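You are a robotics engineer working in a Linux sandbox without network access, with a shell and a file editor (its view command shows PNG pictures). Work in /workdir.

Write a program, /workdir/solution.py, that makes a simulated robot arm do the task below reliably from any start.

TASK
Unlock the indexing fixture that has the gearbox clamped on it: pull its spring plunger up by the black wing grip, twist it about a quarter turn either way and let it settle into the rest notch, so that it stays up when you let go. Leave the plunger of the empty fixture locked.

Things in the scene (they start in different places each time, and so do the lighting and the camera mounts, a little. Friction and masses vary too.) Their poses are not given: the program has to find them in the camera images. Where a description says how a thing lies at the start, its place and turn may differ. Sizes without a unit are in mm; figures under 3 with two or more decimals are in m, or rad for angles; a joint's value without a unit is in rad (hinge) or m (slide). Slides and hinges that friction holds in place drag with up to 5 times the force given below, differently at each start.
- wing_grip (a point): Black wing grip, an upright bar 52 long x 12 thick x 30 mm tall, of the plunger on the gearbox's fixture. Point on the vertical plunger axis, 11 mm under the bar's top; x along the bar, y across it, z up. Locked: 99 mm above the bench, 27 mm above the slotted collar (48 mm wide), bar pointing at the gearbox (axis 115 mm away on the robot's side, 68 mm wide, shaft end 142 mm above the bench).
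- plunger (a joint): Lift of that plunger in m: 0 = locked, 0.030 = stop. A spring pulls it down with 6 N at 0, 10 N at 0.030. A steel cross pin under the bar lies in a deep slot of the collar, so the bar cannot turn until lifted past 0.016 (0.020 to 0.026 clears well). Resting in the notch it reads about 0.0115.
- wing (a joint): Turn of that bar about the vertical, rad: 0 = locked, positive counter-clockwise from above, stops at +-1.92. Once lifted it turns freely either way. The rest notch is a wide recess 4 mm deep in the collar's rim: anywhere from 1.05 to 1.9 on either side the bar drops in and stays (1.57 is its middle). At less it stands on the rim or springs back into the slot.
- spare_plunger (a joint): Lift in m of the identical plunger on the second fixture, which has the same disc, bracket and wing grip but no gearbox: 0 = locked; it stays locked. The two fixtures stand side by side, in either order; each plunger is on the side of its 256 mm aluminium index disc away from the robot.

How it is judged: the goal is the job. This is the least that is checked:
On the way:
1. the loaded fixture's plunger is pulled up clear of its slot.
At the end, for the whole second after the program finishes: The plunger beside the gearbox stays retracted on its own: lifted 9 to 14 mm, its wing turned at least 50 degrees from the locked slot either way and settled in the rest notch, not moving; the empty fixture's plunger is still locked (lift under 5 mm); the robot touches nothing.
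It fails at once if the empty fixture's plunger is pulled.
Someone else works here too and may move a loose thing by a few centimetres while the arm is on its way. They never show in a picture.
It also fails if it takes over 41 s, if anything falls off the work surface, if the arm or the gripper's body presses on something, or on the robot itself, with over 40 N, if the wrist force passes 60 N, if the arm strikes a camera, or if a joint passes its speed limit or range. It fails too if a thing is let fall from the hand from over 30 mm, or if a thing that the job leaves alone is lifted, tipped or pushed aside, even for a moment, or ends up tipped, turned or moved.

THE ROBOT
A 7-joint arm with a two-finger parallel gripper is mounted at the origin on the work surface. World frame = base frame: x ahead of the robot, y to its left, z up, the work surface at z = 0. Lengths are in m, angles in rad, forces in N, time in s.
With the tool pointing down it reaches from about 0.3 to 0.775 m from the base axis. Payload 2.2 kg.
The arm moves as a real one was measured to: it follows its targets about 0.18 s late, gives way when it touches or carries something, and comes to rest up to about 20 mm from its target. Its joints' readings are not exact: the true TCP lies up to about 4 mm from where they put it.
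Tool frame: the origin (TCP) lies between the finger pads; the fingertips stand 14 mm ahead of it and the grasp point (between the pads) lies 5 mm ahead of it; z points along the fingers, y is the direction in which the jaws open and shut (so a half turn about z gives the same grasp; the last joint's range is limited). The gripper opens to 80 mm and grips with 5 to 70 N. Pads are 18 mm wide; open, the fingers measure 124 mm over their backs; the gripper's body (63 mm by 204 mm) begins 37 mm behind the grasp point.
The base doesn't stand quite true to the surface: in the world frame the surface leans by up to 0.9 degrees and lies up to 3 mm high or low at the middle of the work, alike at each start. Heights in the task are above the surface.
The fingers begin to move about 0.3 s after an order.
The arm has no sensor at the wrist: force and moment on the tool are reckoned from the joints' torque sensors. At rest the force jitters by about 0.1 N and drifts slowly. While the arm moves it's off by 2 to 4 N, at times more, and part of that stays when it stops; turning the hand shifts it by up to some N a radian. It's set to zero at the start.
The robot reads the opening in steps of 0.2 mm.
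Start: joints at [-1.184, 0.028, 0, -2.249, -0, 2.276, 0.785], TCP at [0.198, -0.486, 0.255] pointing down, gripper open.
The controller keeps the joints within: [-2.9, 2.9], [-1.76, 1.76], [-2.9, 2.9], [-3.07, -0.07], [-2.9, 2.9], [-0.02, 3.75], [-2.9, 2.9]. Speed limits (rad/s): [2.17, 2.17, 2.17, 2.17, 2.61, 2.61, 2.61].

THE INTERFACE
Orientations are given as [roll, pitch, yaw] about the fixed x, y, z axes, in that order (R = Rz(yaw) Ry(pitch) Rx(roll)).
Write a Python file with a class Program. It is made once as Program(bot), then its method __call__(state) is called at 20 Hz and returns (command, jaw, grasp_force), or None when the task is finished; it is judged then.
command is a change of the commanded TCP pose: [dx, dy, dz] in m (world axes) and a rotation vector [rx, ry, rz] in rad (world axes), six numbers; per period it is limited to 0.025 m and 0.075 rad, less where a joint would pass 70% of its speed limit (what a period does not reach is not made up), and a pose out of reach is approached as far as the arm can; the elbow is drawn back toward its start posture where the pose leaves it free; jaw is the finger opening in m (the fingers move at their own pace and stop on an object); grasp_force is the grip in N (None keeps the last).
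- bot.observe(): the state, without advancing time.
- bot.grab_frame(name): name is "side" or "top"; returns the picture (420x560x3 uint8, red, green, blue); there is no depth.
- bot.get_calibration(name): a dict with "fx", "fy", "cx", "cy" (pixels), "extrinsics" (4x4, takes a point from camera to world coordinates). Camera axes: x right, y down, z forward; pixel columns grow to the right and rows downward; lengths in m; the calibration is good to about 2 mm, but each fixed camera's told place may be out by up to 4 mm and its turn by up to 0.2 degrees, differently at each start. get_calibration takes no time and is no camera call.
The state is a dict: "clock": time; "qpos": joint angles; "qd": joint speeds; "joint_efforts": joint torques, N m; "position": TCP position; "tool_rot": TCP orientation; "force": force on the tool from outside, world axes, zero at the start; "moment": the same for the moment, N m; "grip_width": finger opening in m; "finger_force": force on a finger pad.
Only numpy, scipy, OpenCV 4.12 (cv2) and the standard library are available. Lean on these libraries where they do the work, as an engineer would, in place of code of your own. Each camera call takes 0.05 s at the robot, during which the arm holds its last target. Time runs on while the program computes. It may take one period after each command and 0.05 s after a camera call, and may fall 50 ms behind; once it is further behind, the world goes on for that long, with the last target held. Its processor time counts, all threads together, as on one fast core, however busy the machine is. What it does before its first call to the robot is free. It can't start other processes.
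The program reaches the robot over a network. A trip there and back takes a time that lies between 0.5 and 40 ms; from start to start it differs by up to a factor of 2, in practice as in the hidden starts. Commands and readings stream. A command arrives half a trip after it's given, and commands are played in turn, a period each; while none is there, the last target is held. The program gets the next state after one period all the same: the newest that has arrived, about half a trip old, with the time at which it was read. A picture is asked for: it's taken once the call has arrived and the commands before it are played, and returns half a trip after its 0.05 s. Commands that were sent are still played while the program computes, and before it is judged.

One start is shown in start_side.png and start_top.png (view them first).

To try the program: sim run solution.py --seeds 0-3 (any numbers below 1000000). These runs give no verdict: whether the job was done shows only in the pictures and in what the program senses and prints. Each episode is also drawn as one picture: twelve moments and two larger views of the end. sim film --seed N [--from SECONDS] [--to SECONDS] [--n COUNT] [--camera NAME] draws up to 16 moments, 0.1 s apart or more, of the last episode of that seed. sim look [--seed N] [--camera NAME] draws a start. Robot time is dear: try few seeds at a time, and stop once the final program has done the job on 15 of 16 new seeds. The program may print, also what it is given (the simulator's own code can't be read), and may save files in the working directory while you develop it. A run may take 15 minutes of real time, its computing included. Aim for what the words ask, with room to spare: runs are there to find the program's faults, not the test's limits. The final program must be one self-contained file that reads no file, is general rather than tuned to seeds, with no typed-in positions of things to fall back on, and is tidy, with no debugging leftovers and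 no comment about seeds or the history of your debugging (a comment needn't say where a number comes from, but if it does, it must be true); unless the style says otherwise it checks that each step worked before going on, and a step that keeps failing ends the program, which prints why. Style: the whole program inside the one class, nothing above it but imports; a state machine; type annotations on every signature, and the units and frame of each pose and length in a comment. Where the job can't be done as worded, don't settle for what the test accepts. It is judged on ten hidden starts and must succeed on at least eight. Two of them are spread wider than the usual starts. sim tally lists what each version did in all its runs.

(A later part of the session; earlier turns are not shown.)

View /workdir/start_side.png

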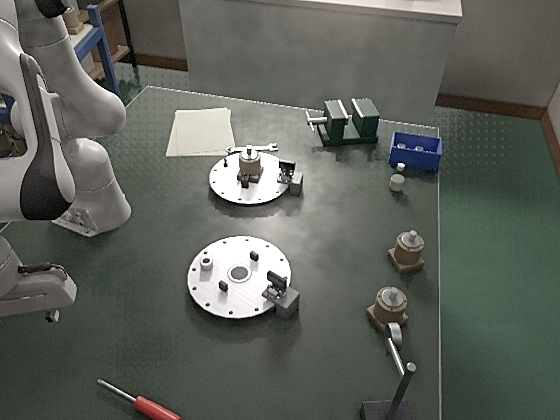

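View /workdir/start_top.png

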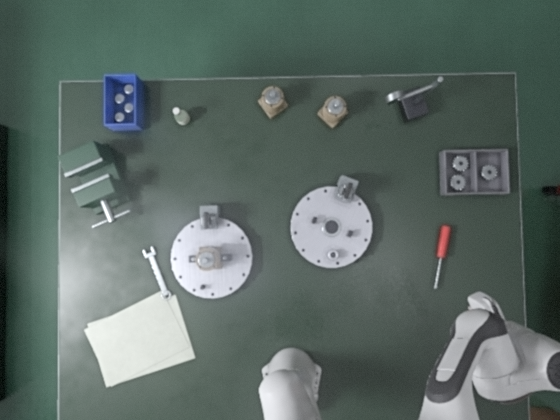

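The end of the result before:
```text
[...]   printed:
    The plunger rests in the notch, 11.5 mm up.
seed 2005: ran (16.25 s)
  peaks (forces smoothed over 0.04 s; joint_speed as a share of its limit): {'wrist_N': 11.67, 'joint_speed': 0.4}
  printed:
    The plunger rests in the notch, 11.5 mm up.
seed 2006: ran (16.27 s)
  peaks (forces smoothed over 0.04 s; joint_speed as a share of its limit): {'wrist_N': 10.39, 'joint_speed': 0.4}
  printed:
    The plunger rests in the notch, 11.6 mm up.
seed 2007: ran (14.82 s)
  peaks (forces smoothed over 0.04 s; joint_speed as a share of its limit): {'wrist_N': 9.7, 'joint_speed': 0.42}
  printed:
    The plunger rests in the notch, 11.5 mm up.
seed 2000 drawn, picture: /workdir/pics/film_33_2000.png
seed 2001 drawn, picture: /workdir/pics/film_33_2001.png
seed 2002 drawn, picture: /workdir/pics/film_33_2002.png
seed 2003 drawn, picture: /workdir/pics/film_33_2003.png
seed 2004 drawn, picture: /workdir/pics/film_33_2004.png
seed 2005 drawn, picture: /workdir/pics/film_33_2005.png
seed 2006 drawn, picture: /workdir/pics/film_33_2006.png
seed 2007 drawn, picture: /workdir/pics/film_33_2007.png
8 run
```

```bash
cd /workdir; sim run solution.py --seeds 2008-2015 | grep -v drawn
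python3 - <<'E'
import cv2,glob,numpy as np
for k,r in enumerate((range(2000,2008),range(2008,2016))):
    T=[]
    for s in r:
        im=cv2.imread(glob.glob(f'pics/film_*_{s}.png')[0])[675:,600:][140:420,190:450]
        im=cv2.resize(im,None,fx=1.9,fy=1.9,interpolation=cv2.INTER_CUBIC);cv2.putText(im,str(s),(5,20),0,.7,(0,255,255),2);T.append(im)
    cv2.imwrite(f'dev/end{k}.png',np.vstack([np.hstack(T[:4]),np.hstack(T[4:])]))
E
```

View /workdir/dev/end0.png

View /workdir/dev/end1.png

```text
seed 2008: ran (14.51 s)
  peaks (forces smoothed over 0.04 s; joint_speed as a share of its limit): {'wrist_N': 12.5, 'joint_speed': 0.4}
  printed:
    The plunger rests in the notch, 11.6 mm up.
seed 2009: ran (15.5 s)
  peaks (forces smoothed over 0.04 s; joint_speed as a share of its limit): {'wrist_N': 12.16, 'joint_speed': 0.42}
  printed:
    The plunger rests in the notch, 11.5 mm up.
seed 2010: ran (16.37 s)
  peaks (forces smoothed over 0.04 s; joint_speed as a share of its limit): {'wrist_N': 12.81, 'joint_speed': 0.4}
  printed:
    The plunger rests in the notch, 11.4 mm up.
seed 2011: ran (14.87 s)
  peaks (forces smoothed over 0.04 s; joint_speed as a share of its limit): {'wrist_N': 11.5, 'joint_speed': 0.39}
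  printed:
    The plunger rests in the notch, 11.5 mm up.
seed 2012: ran (15.6 s)
  peaks (forces smoothed over 0.04 s; joint_speed as a share of its limit): {'wrist_N': 10.84, 'joint_speed': 0.42}
  printed:
    The plunger rests in the notch, 11.6 mm up.
seed 2013: ran (15.11 s)
  peaks (forces smoothed over 0.04 s; joint_speed as a share of its limit): {'wrist_N': 12.48, 'joint_speed': 0.4}
  printed:
    The plunger rests in the notch, 11.5 mm up.
seed 2014: ran (16.61 s)
  peaks (forces smoothed over 0.04 s; joint_speed as a share of its limit): {'wrist_N': 12.84, 'joint_speed': 0.41}
  printed:
    The plunger rests in the notch, 11.5 mm up.
seed 2015: ran (15.95 s)
  peaks (forces smoothed over 0.04 s; joint_speed as a share of its limit): {'wrist_N': 10.85, 'joint_speed': 0.4}
  printed:
    The plunger rests in the notch, 11.7 mm up.
8 run
```

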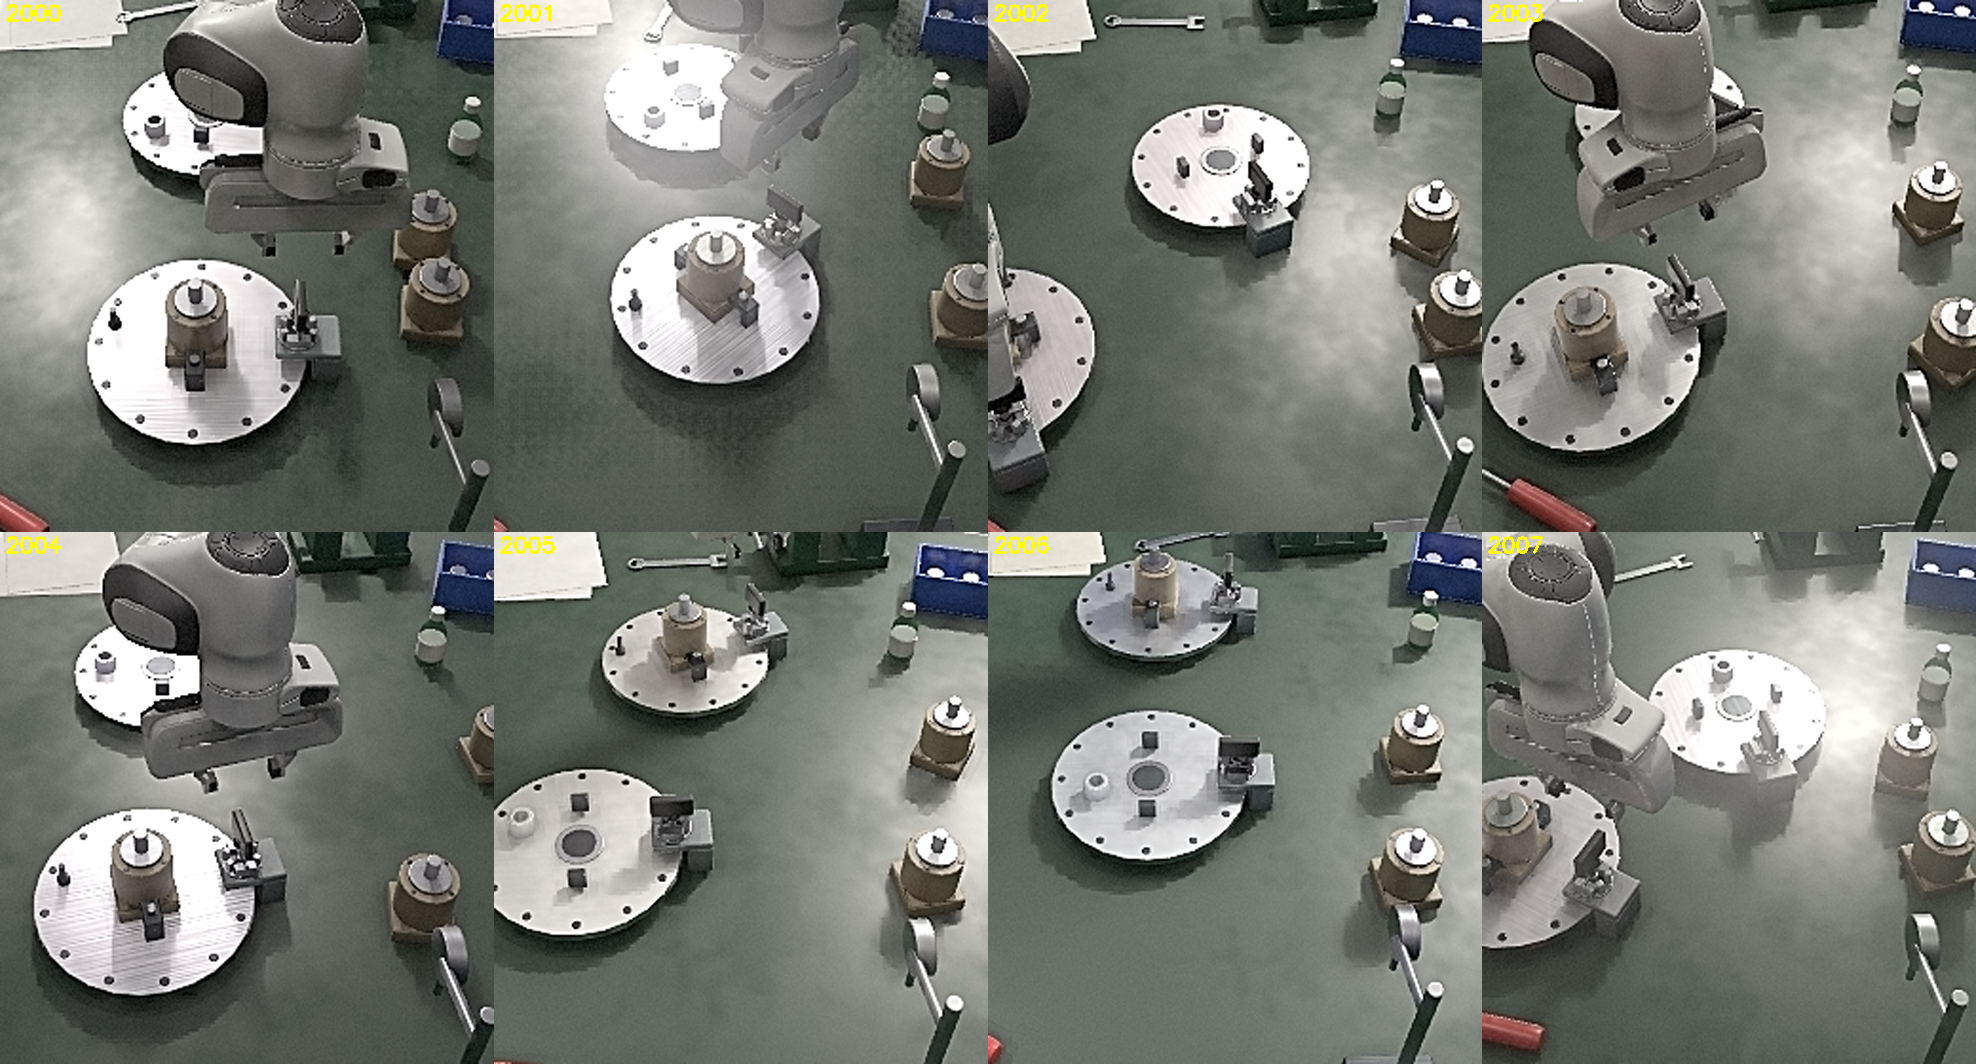

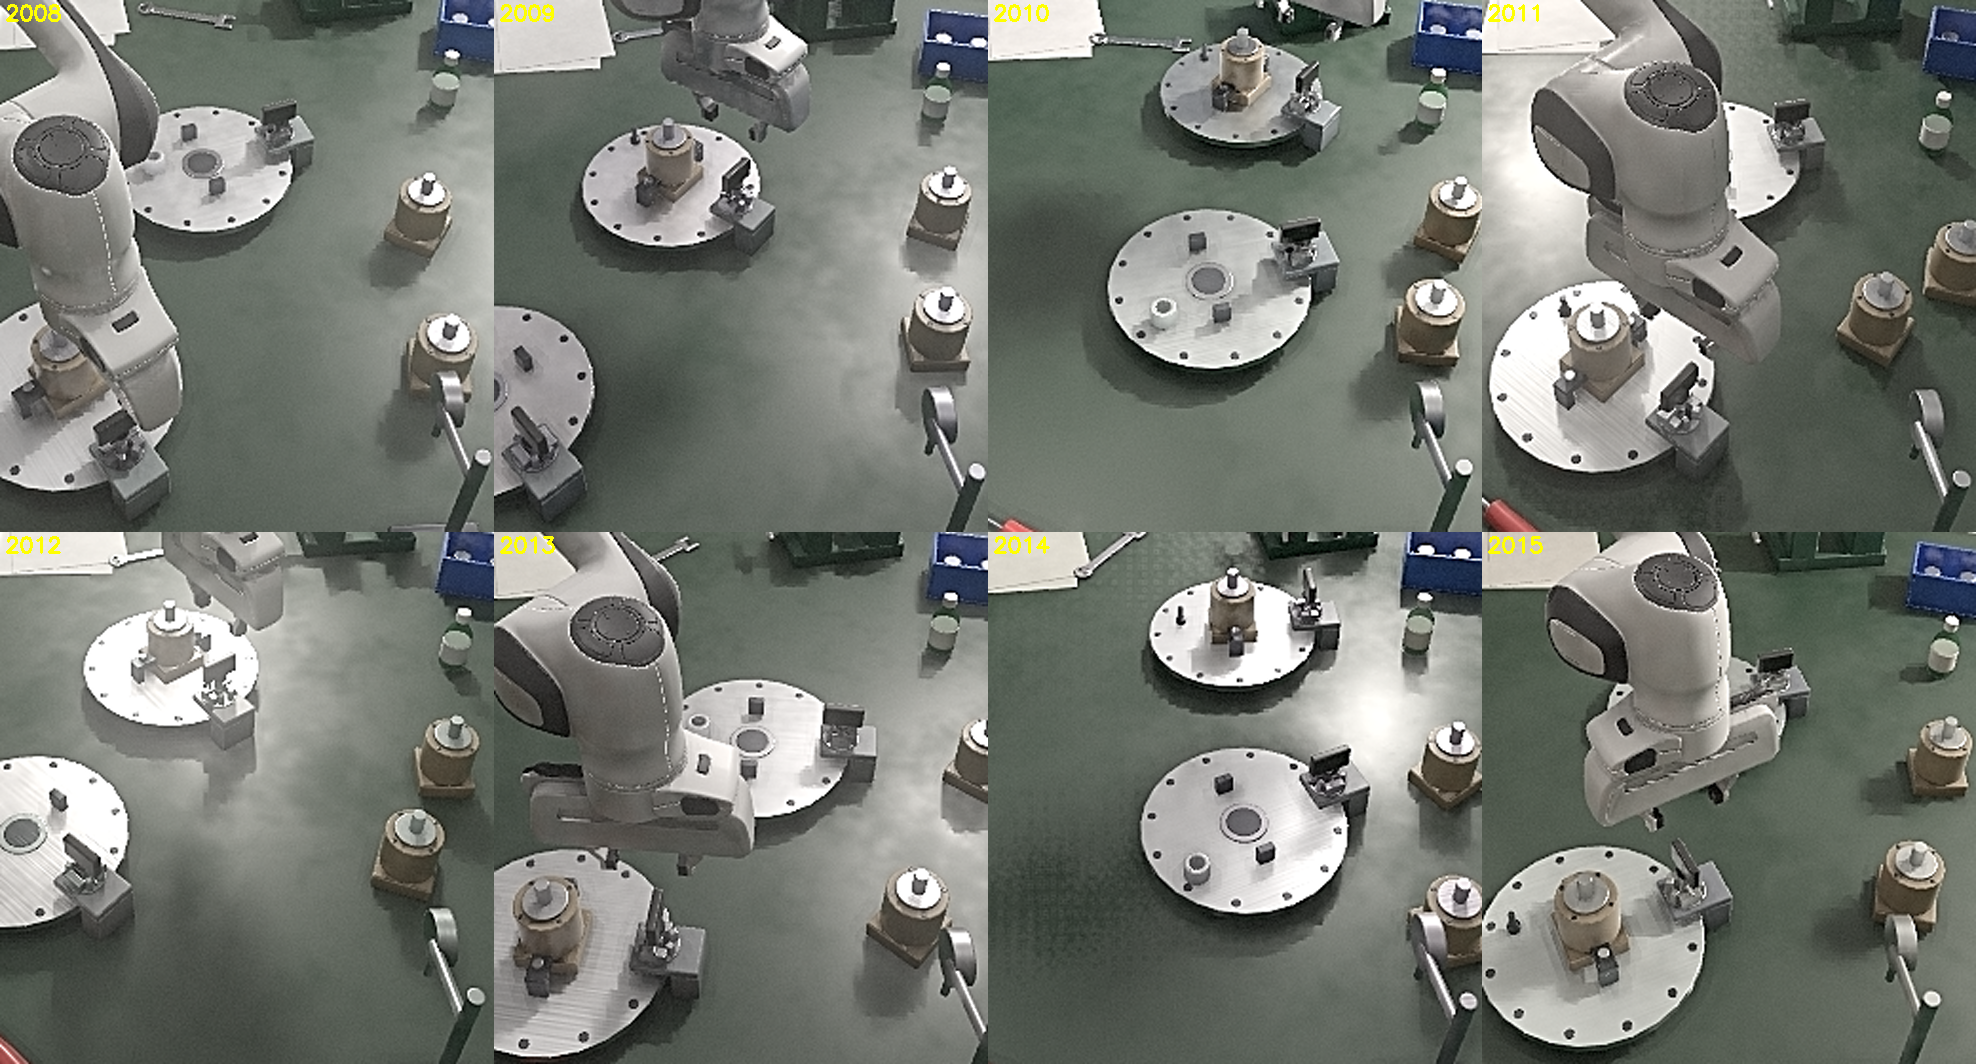

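View /workdir/pics/film_33_2002.png

```bash
cd /workdir; sim tally | tail -30; sed -n 1,260p solution.py
```

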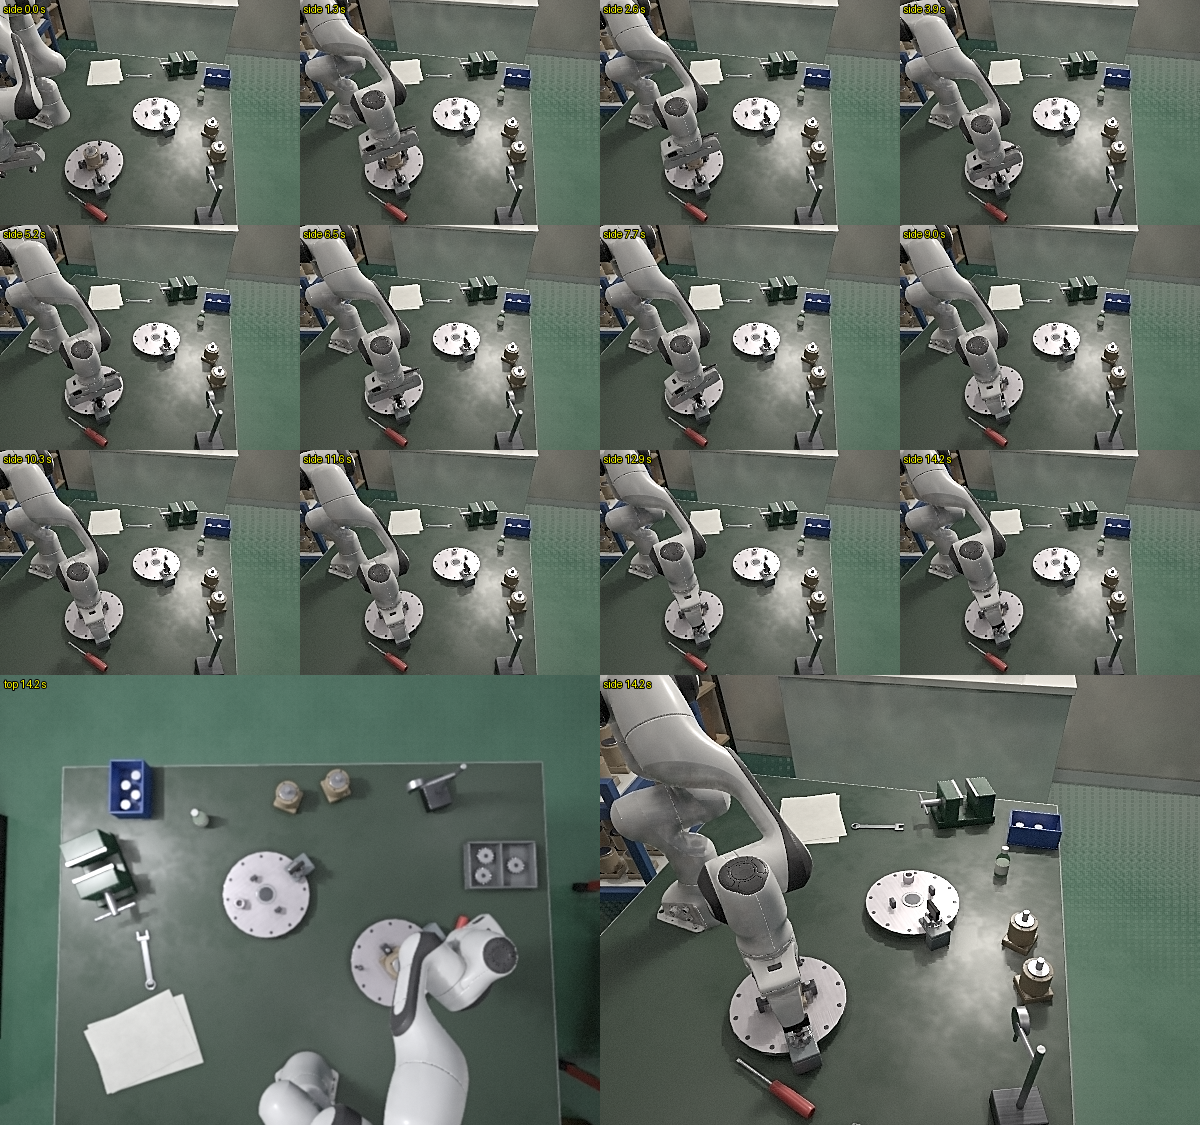

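```text
version 1, dev/cap.py: 2 runs, on seeds 0-1; peak wrist force 0 N, highest fall 0 mm, largest shift of a thing to be left alone 0 mm
version 2, dev/cap.py: 12 runs, on seeds 0-11; peak wrist force 0 N, highest fall 0 mm, largest shift of a thing to be left alone 0 mm
version 3, dev/exp1.py: 1 runs, on seeds 0; peak wrist force 1 N, highest fall 0 mm, largest shift of a thing to be left alone 0 mm
version 4, dev/logged.py: 1 runs, on seeds 0; peak wrist force 13 N, highest fall 0 mm, largest shift of a thing to be left alone 0 mm
version 5, dev/touch.py: 2 runs, on seeds 4,7; peak wrist force 10 N, highest fall 0 mm, largest shift of a thing to be left alone 0 mm
version 6, dev/logged.py: 4 runs, on seeds 1-4; peak wrist force 12 N, highest fall 0 mm, largest shift of a thing to be left alone 0 mm
version 7, dev/logged.py: 1 runs, on seeds 135; peak wrist force 13 N, highest fall 0 mm, largest shift of a thing to be left alone 0 mm
version 8, dev/logged.py: 1 runs, on seeds 131; peak wrist force 15 N, highest fall 0 mm, largest shift of a thing to be left alone 0 mm
version 9, dev/logged.py: 1 runs, on seeds 134; peak wrist force 13 N, highest fall 0 mm, largest shift of a thing to be left alone 0 mm
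version 10, solution.py as it stands: 16 runs, on seeds 2000-2015; peak wrist force 13 N, highest fall 0 mm, largest shift of a thing to be left alone 0 mm
from collections import deque
from typing import Any, Callable, Optional

import cv2
import numpy as np
from scipy.spatial import cKDTree
from scipy.spatial.transform import Rotation


class Program:
    """Unlocks the loaded indexing fixture: pull the plunger, twist it, seat it in the rest notch.

    Lengths are in m, angles in rad, forces in N, times in s. Positions and orientations are in
    the world frame unless a comment says otherwise. Points in a horizontal plane are complex
    numbers, world x + iy. Each state is a method that runs once a period and may enter another.
    """

    # The fixture. Heights are above the bench.
    DISC_TOP = 0.031  # m, height of the index holes
    BRACKET_TOP = 0.060  # m
    HOUSING_HEIGHT = 0.070  # m, about the middle of the gearbox housing
    BAR_THICKNESS = 0.012  # m
    RING_RADIUS = 0.115  # m, from the disc axis to the index holes and to the plunger
    STATIONS = np.exp(2j * np.pi * np.arange(12) / 12)  # unit vectors to the holes, disc frame

    # Heights of the TCP, m, world z.
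    TRAVEL_Z = 0.200  # fingertips well above the gearbox shaft
    GRASP_Z = 0.105  # high on the bar, so that the gripper's body turns above the shaft

    # The plunger's motion, from the locked position.
    PULL_LIFT = 0.022  # m, clear of the slot and short of the stop
    NOTCH_LIFTS = (0.008, 0.0145)  # m, between which it rests in the notch and not on the rim
    TWIST = np.pi / 2  # rad, to the middle of the notch

    # The gripper.
    OPEN_JAW = 0.060  # m
    GRIP_FORCE = 50.0  # N

    # Changes of the vertical force, N.
    BUMP_FORCE = 12.0  # the open hand has met something
    SPRING_FORCE = 3.0  # the hand carries the spring
    SEAT_FORCE = 9.0  # the collar has taken the spring's load over
    OVERLOAD = 28.0

    # The arm.
    PERIOD = 0.05  # s
    LAG_PERIODS = 5  # from a command to its showing in the readings
    TURN_SPEED = 0.7  # rad/s, mean
    TRIM_GAIN = 0.10  # share of the tracking error added to the command each period
    TRIM_NONE = np.zeros(6)  # masks over the command's axes
    TRIM_HEIGHT = np.array([0, 0, 1, 0, 0, 0])
    TRIM_ALL = np.ones(6)

    ATTEMPTS = 3

    def __init__(self, bot: Any) -> None:
        self.bot = bot
        self.state: Optional[Callable[[], None]] = self.start
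        self.after_retreat: Optional[Callable[[], None]] = None
        self.ticks = 0  # periods spent in the present state
        self.failures = 0

        # Readings.
        self.reading: dict[str, Any] = {}
        self.position = np.zeros(3)  # TCP, m, world
        self.rotation = Rotation.identity()  # tool to world
        self.recent_z: deque[float] = deque(maxlen=6)  # TCP heights, m, world
        self.recent_force: deque[float] = deque(maxlen=3)  # N, world z
        self.force_zero = 0.0  # N, world z

        # Poses are [x, y, z, yaw] of the TCP with the tool pointing down; m and rad, world.
        self.home = np.zeros(4)  # the start pose, clear of the top camera's view of the work
        self.target = np.zeros(4)
        self.path: deque[np.ndarray] = deque()  # targets still to be sent
        self.sent: deque[np.ndarray] = deque(maxlen=self.LAG_PERIODS)  # the latest targets
        self.trim = self.TRIM_NONE  # axes whose tracking error is corrected
        self.followed: Optional[np.ndarray] = None  # TCP [x, y] last yielded to, m, world
        self.jaw = self.OPEN_JAW  # m

        # The job.
        self.grasp = np.zeros(4)  # pose at the locked wing grip
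        self.landmarks: dict[str, np.ndarray] = {}  # index holes by camera, m, world
        self.locked_z = 0.0  # TCP height when the bar was gripped, m, world
        self.twisted_yaw = 0.0  # tool yaw with the bar over the notch, rad, world
        self.carried_force = 0.0  # on the tool with the plunger held up, N, world z

    def __call__(self, state: dict[str, Any]) -> Optional[tuple[np.ndarray, float, float]]:
        self.reading = state
        self.position = np.array(state["position"])
        self.rotation = Rotation.from_euler("xyz", state["tool_rot"])
        self.recent_z.append(self.position[2])
        self.recent_force.append(state["force"][2])
        self.ticks += 1
        if self.state is not None:
            self.state()
        if self.state is None:
            return None
        return self.command(), self.jaw, self.GRIP_FORCE

    # ---------------------------------------------------------------- states

    def start(self) -> None:
        self.home = np.append(self.position, self.reading["tool_rot"][2])
        self.target = self.home.copy()
        self.sent.append(self.target)
        self.enter(self.look)

    def look(self) -> None:
        """Find the loaded fixture while the arm is out of the way."""
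        fixture = self.find_loaded_fixture()
        if fixture is None:
            if self.ticks >= 10:
                self.stop("the top camera shows no fixture that clearly carries the gearbox")
            return
        centre, heading = fixture
        holes = centre + self.RING_RADIUS * heading * self.STATIONS  # m, world
        self.landmarks = {name: self.spots_near(name, holes, 0.012) for name in ("top", "side")}
        plunger = holes[0]  # m, world
        yaw = self.grasp_yaw(plunger, heading)
        self.grasp = np.array([plunger.real, plunger.imag, self.GRASP_Z, yaw])
        self.enter(self.travel)

    def travel(self) -> None:
        """Hover over the wing grip, then make sure that the fixture is still where it was seen."""
        if self.ticks == 1:
            self.move(self.at_height(self.grasp, self.TRAVEL_Z), speed=0.28)
        if not self.path:
            self.trim = self.TRIM_ALL
        if self.arrived(0.005):
            in_place = sum(len(self.spots_near(name, holes, 0.0025))
                           for name, holes in self.landmarks.items())
            # The arm and glare can hide the holes, so a second survey is trusted without them.
            if in_place >= 4 or self.failures:
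                self.enter(self.descend)
            else:
                self.retry("the index holes are not where they were seen", self.withdraw)
        elif self.overdue(8.0):
            self.retry("the arm did not arrive over the wing grip", self.withdraw)

    def descend(self) -> None:
        if self.ticks == 1:
            self.zero_force()
            self.move(self.grasp, speed=0.045)
        if self.force() > self.BUMP_FORCE:
            self.retry("the hand met something on its way down", self.release)
        elif self.arrived(0.004 if self.overdue(3.5) else 0.002):
            self.enter(self.grip)
        elif self.overdue(6.0):
            self.retry("the arm did not settle at the wing grip", self.release)

    def grip(self) -> None:
        if self.ticks == 1:
            self.zero_force()
            self.trim = self.TRIM_NONE
            self.jaw = 0.0
            self.followed = self.position[:2].copy()
        if self.holding() and self.reading["finger_force"] > 0.6 * self.GRIP_FORCE:
            self.locked_z = self.position[2]
            # The twist takes the last joint toward the middle of its range.
            self.twisted_yaw = self.grasp[3] + np.copysign(self.TWIST, self.reading["qpos"][6])
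            self.enter(self.pull)
        elif self.overdue(2.0):
            self.retry("the fingers did not close on the bar", self.release)

    def pull(self) -> None:
        """Lift the cross pin out of its slot."""
        if self.ticks == 1:
            self.trim = self.TRIM_HEIGHT
            self.move(self.at_height(self.target, self.locked_z + self.PULL_LIFT), speed=0.02)
        clear = not self.path and self.lift() > self.PULL_LIFT - 0.0015
        if not self.holding():
            self.retry("the bar slipped out of the fingers", self.release)
        elif abs(self.force()) > self.OVERLOAD or self.overdue(5.0):
            self.retry("the plunger did not come up against its spring", self.release)
        elif clear and self.force() < -self.SPRING_FORCE:
            self.enter(self.twist)

    def twist(self) -> None:
        """Turn the bar over the notch. A bar that jams shows by prising the fingers apart."""
        if self.ticks == 1:
            self.move(np.append(self.target[:3], self.twisted_yaw), speed=0.02)
        if not self.holding():
            self.retry("the bar jammed or slipped as it was turned", self.release)
        elif not self.path and abs(self.yaw_error(self.twisted_yaw)) < 0.1:
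            self.enter(self.lower)
        elif self.overdue(4.5):
            self.retry("the hand did not finish its turn", self.pull)

    def lower(self) -> None:
        """Let the plunger down until it stops and the notch carries the spring's load."""
        low, high = self.NOTCH_LIFTS  # m
        if self.ticks == 1:
            self.carried_force = self.force()
            self.move(self.at_height(self.target, self.locked_z + low - 0.002), speed=0.01)
        relief = self.force() - self.carried_force  # N, world z
        resting = relief > self.SEAT_FORCE and np.ptp(self.recent_z) < 0.0004
        if resting and low < self.lift() < high:
            print(f"The plunger rests in the notch, {1000 * self.lift():.1f} mm up.")
            self.after_retreat = None
            self.enter(self.release)
        elif relief > self.OVERLOAD or self.overdue(5.0):
            self.retry(f"the plunger did not seat, at {1000 * self.lift():.1f} mm up", self.pull)

    def release(self) -> None:
        if self.ticks == 1:
            self.halt()
            self.followed = None
            self.jaw = self.OPEN_JAW
        if self.reading["grip_width"] > self.OPEN_JAW - 0.004:
            self.enter(self.retreat)
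        elif self.overdue(2.5):
            self.stop("the fingers did not open")

    def retreat(self) -> None:
        if self.ticks == 1:
            self.move(self.at_height(self.target, self.TRAVEL_Z), speed=0.08)
        if not self.path and self.position[2] > self.TRAVEL_Z - 0.025:
            self.enter(self.after_retreat)
        elif self.overdue(4.0):
            self.stop("the arm did not get clear of the wing grip")

    def withdraw(self) -> None:
        """Clear the top camera's view for another look."""
        if self.ticks == 1:
            self.move(self.home, speed=0.35)
        if self.arrived(0.05):
            self.enter(self.look)
        elif self.overdue(7.0):
            self.stop("the arm did not get out of the camera's view")

    # ---------------------------------------------------------------- transitions and checks

    def enter(self, state: Optional[Callable[[], None]]) -> None:
        self.state = state
        self.ticks = 0

    def retry(self, reason: str, state: Callable[[], None]) -> None:
        """Halt and recover by way of state; after too many failures, let go and end instead."""
        self.halt()
        self.failures += 1
        if self.failures < self.ATTEMPTS:
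            print(f"Trying again: {reason}.")
            self.after_retreat = self.withdraw
            self.enter(state)
        else:
            print(f"Giving up: {reason}.")
            self.after_retreat = None
            self.enter(self.release)

    def stop(self, reason: str) -> None:
        print(f"Giving up: {reason}.")
        self.enter(None)

    def overdue(self, seconds: float) -> bool:
        return self.ticks * self.PERIOD > seconds

    def arrived(self, tolerance: float) -> bool:
        """Whether the move is over, with the TCP within tolerance (m) of its end."""
        return not self.path and np.linalg.norm(self.target[:3] - self.position) < tolerance
```

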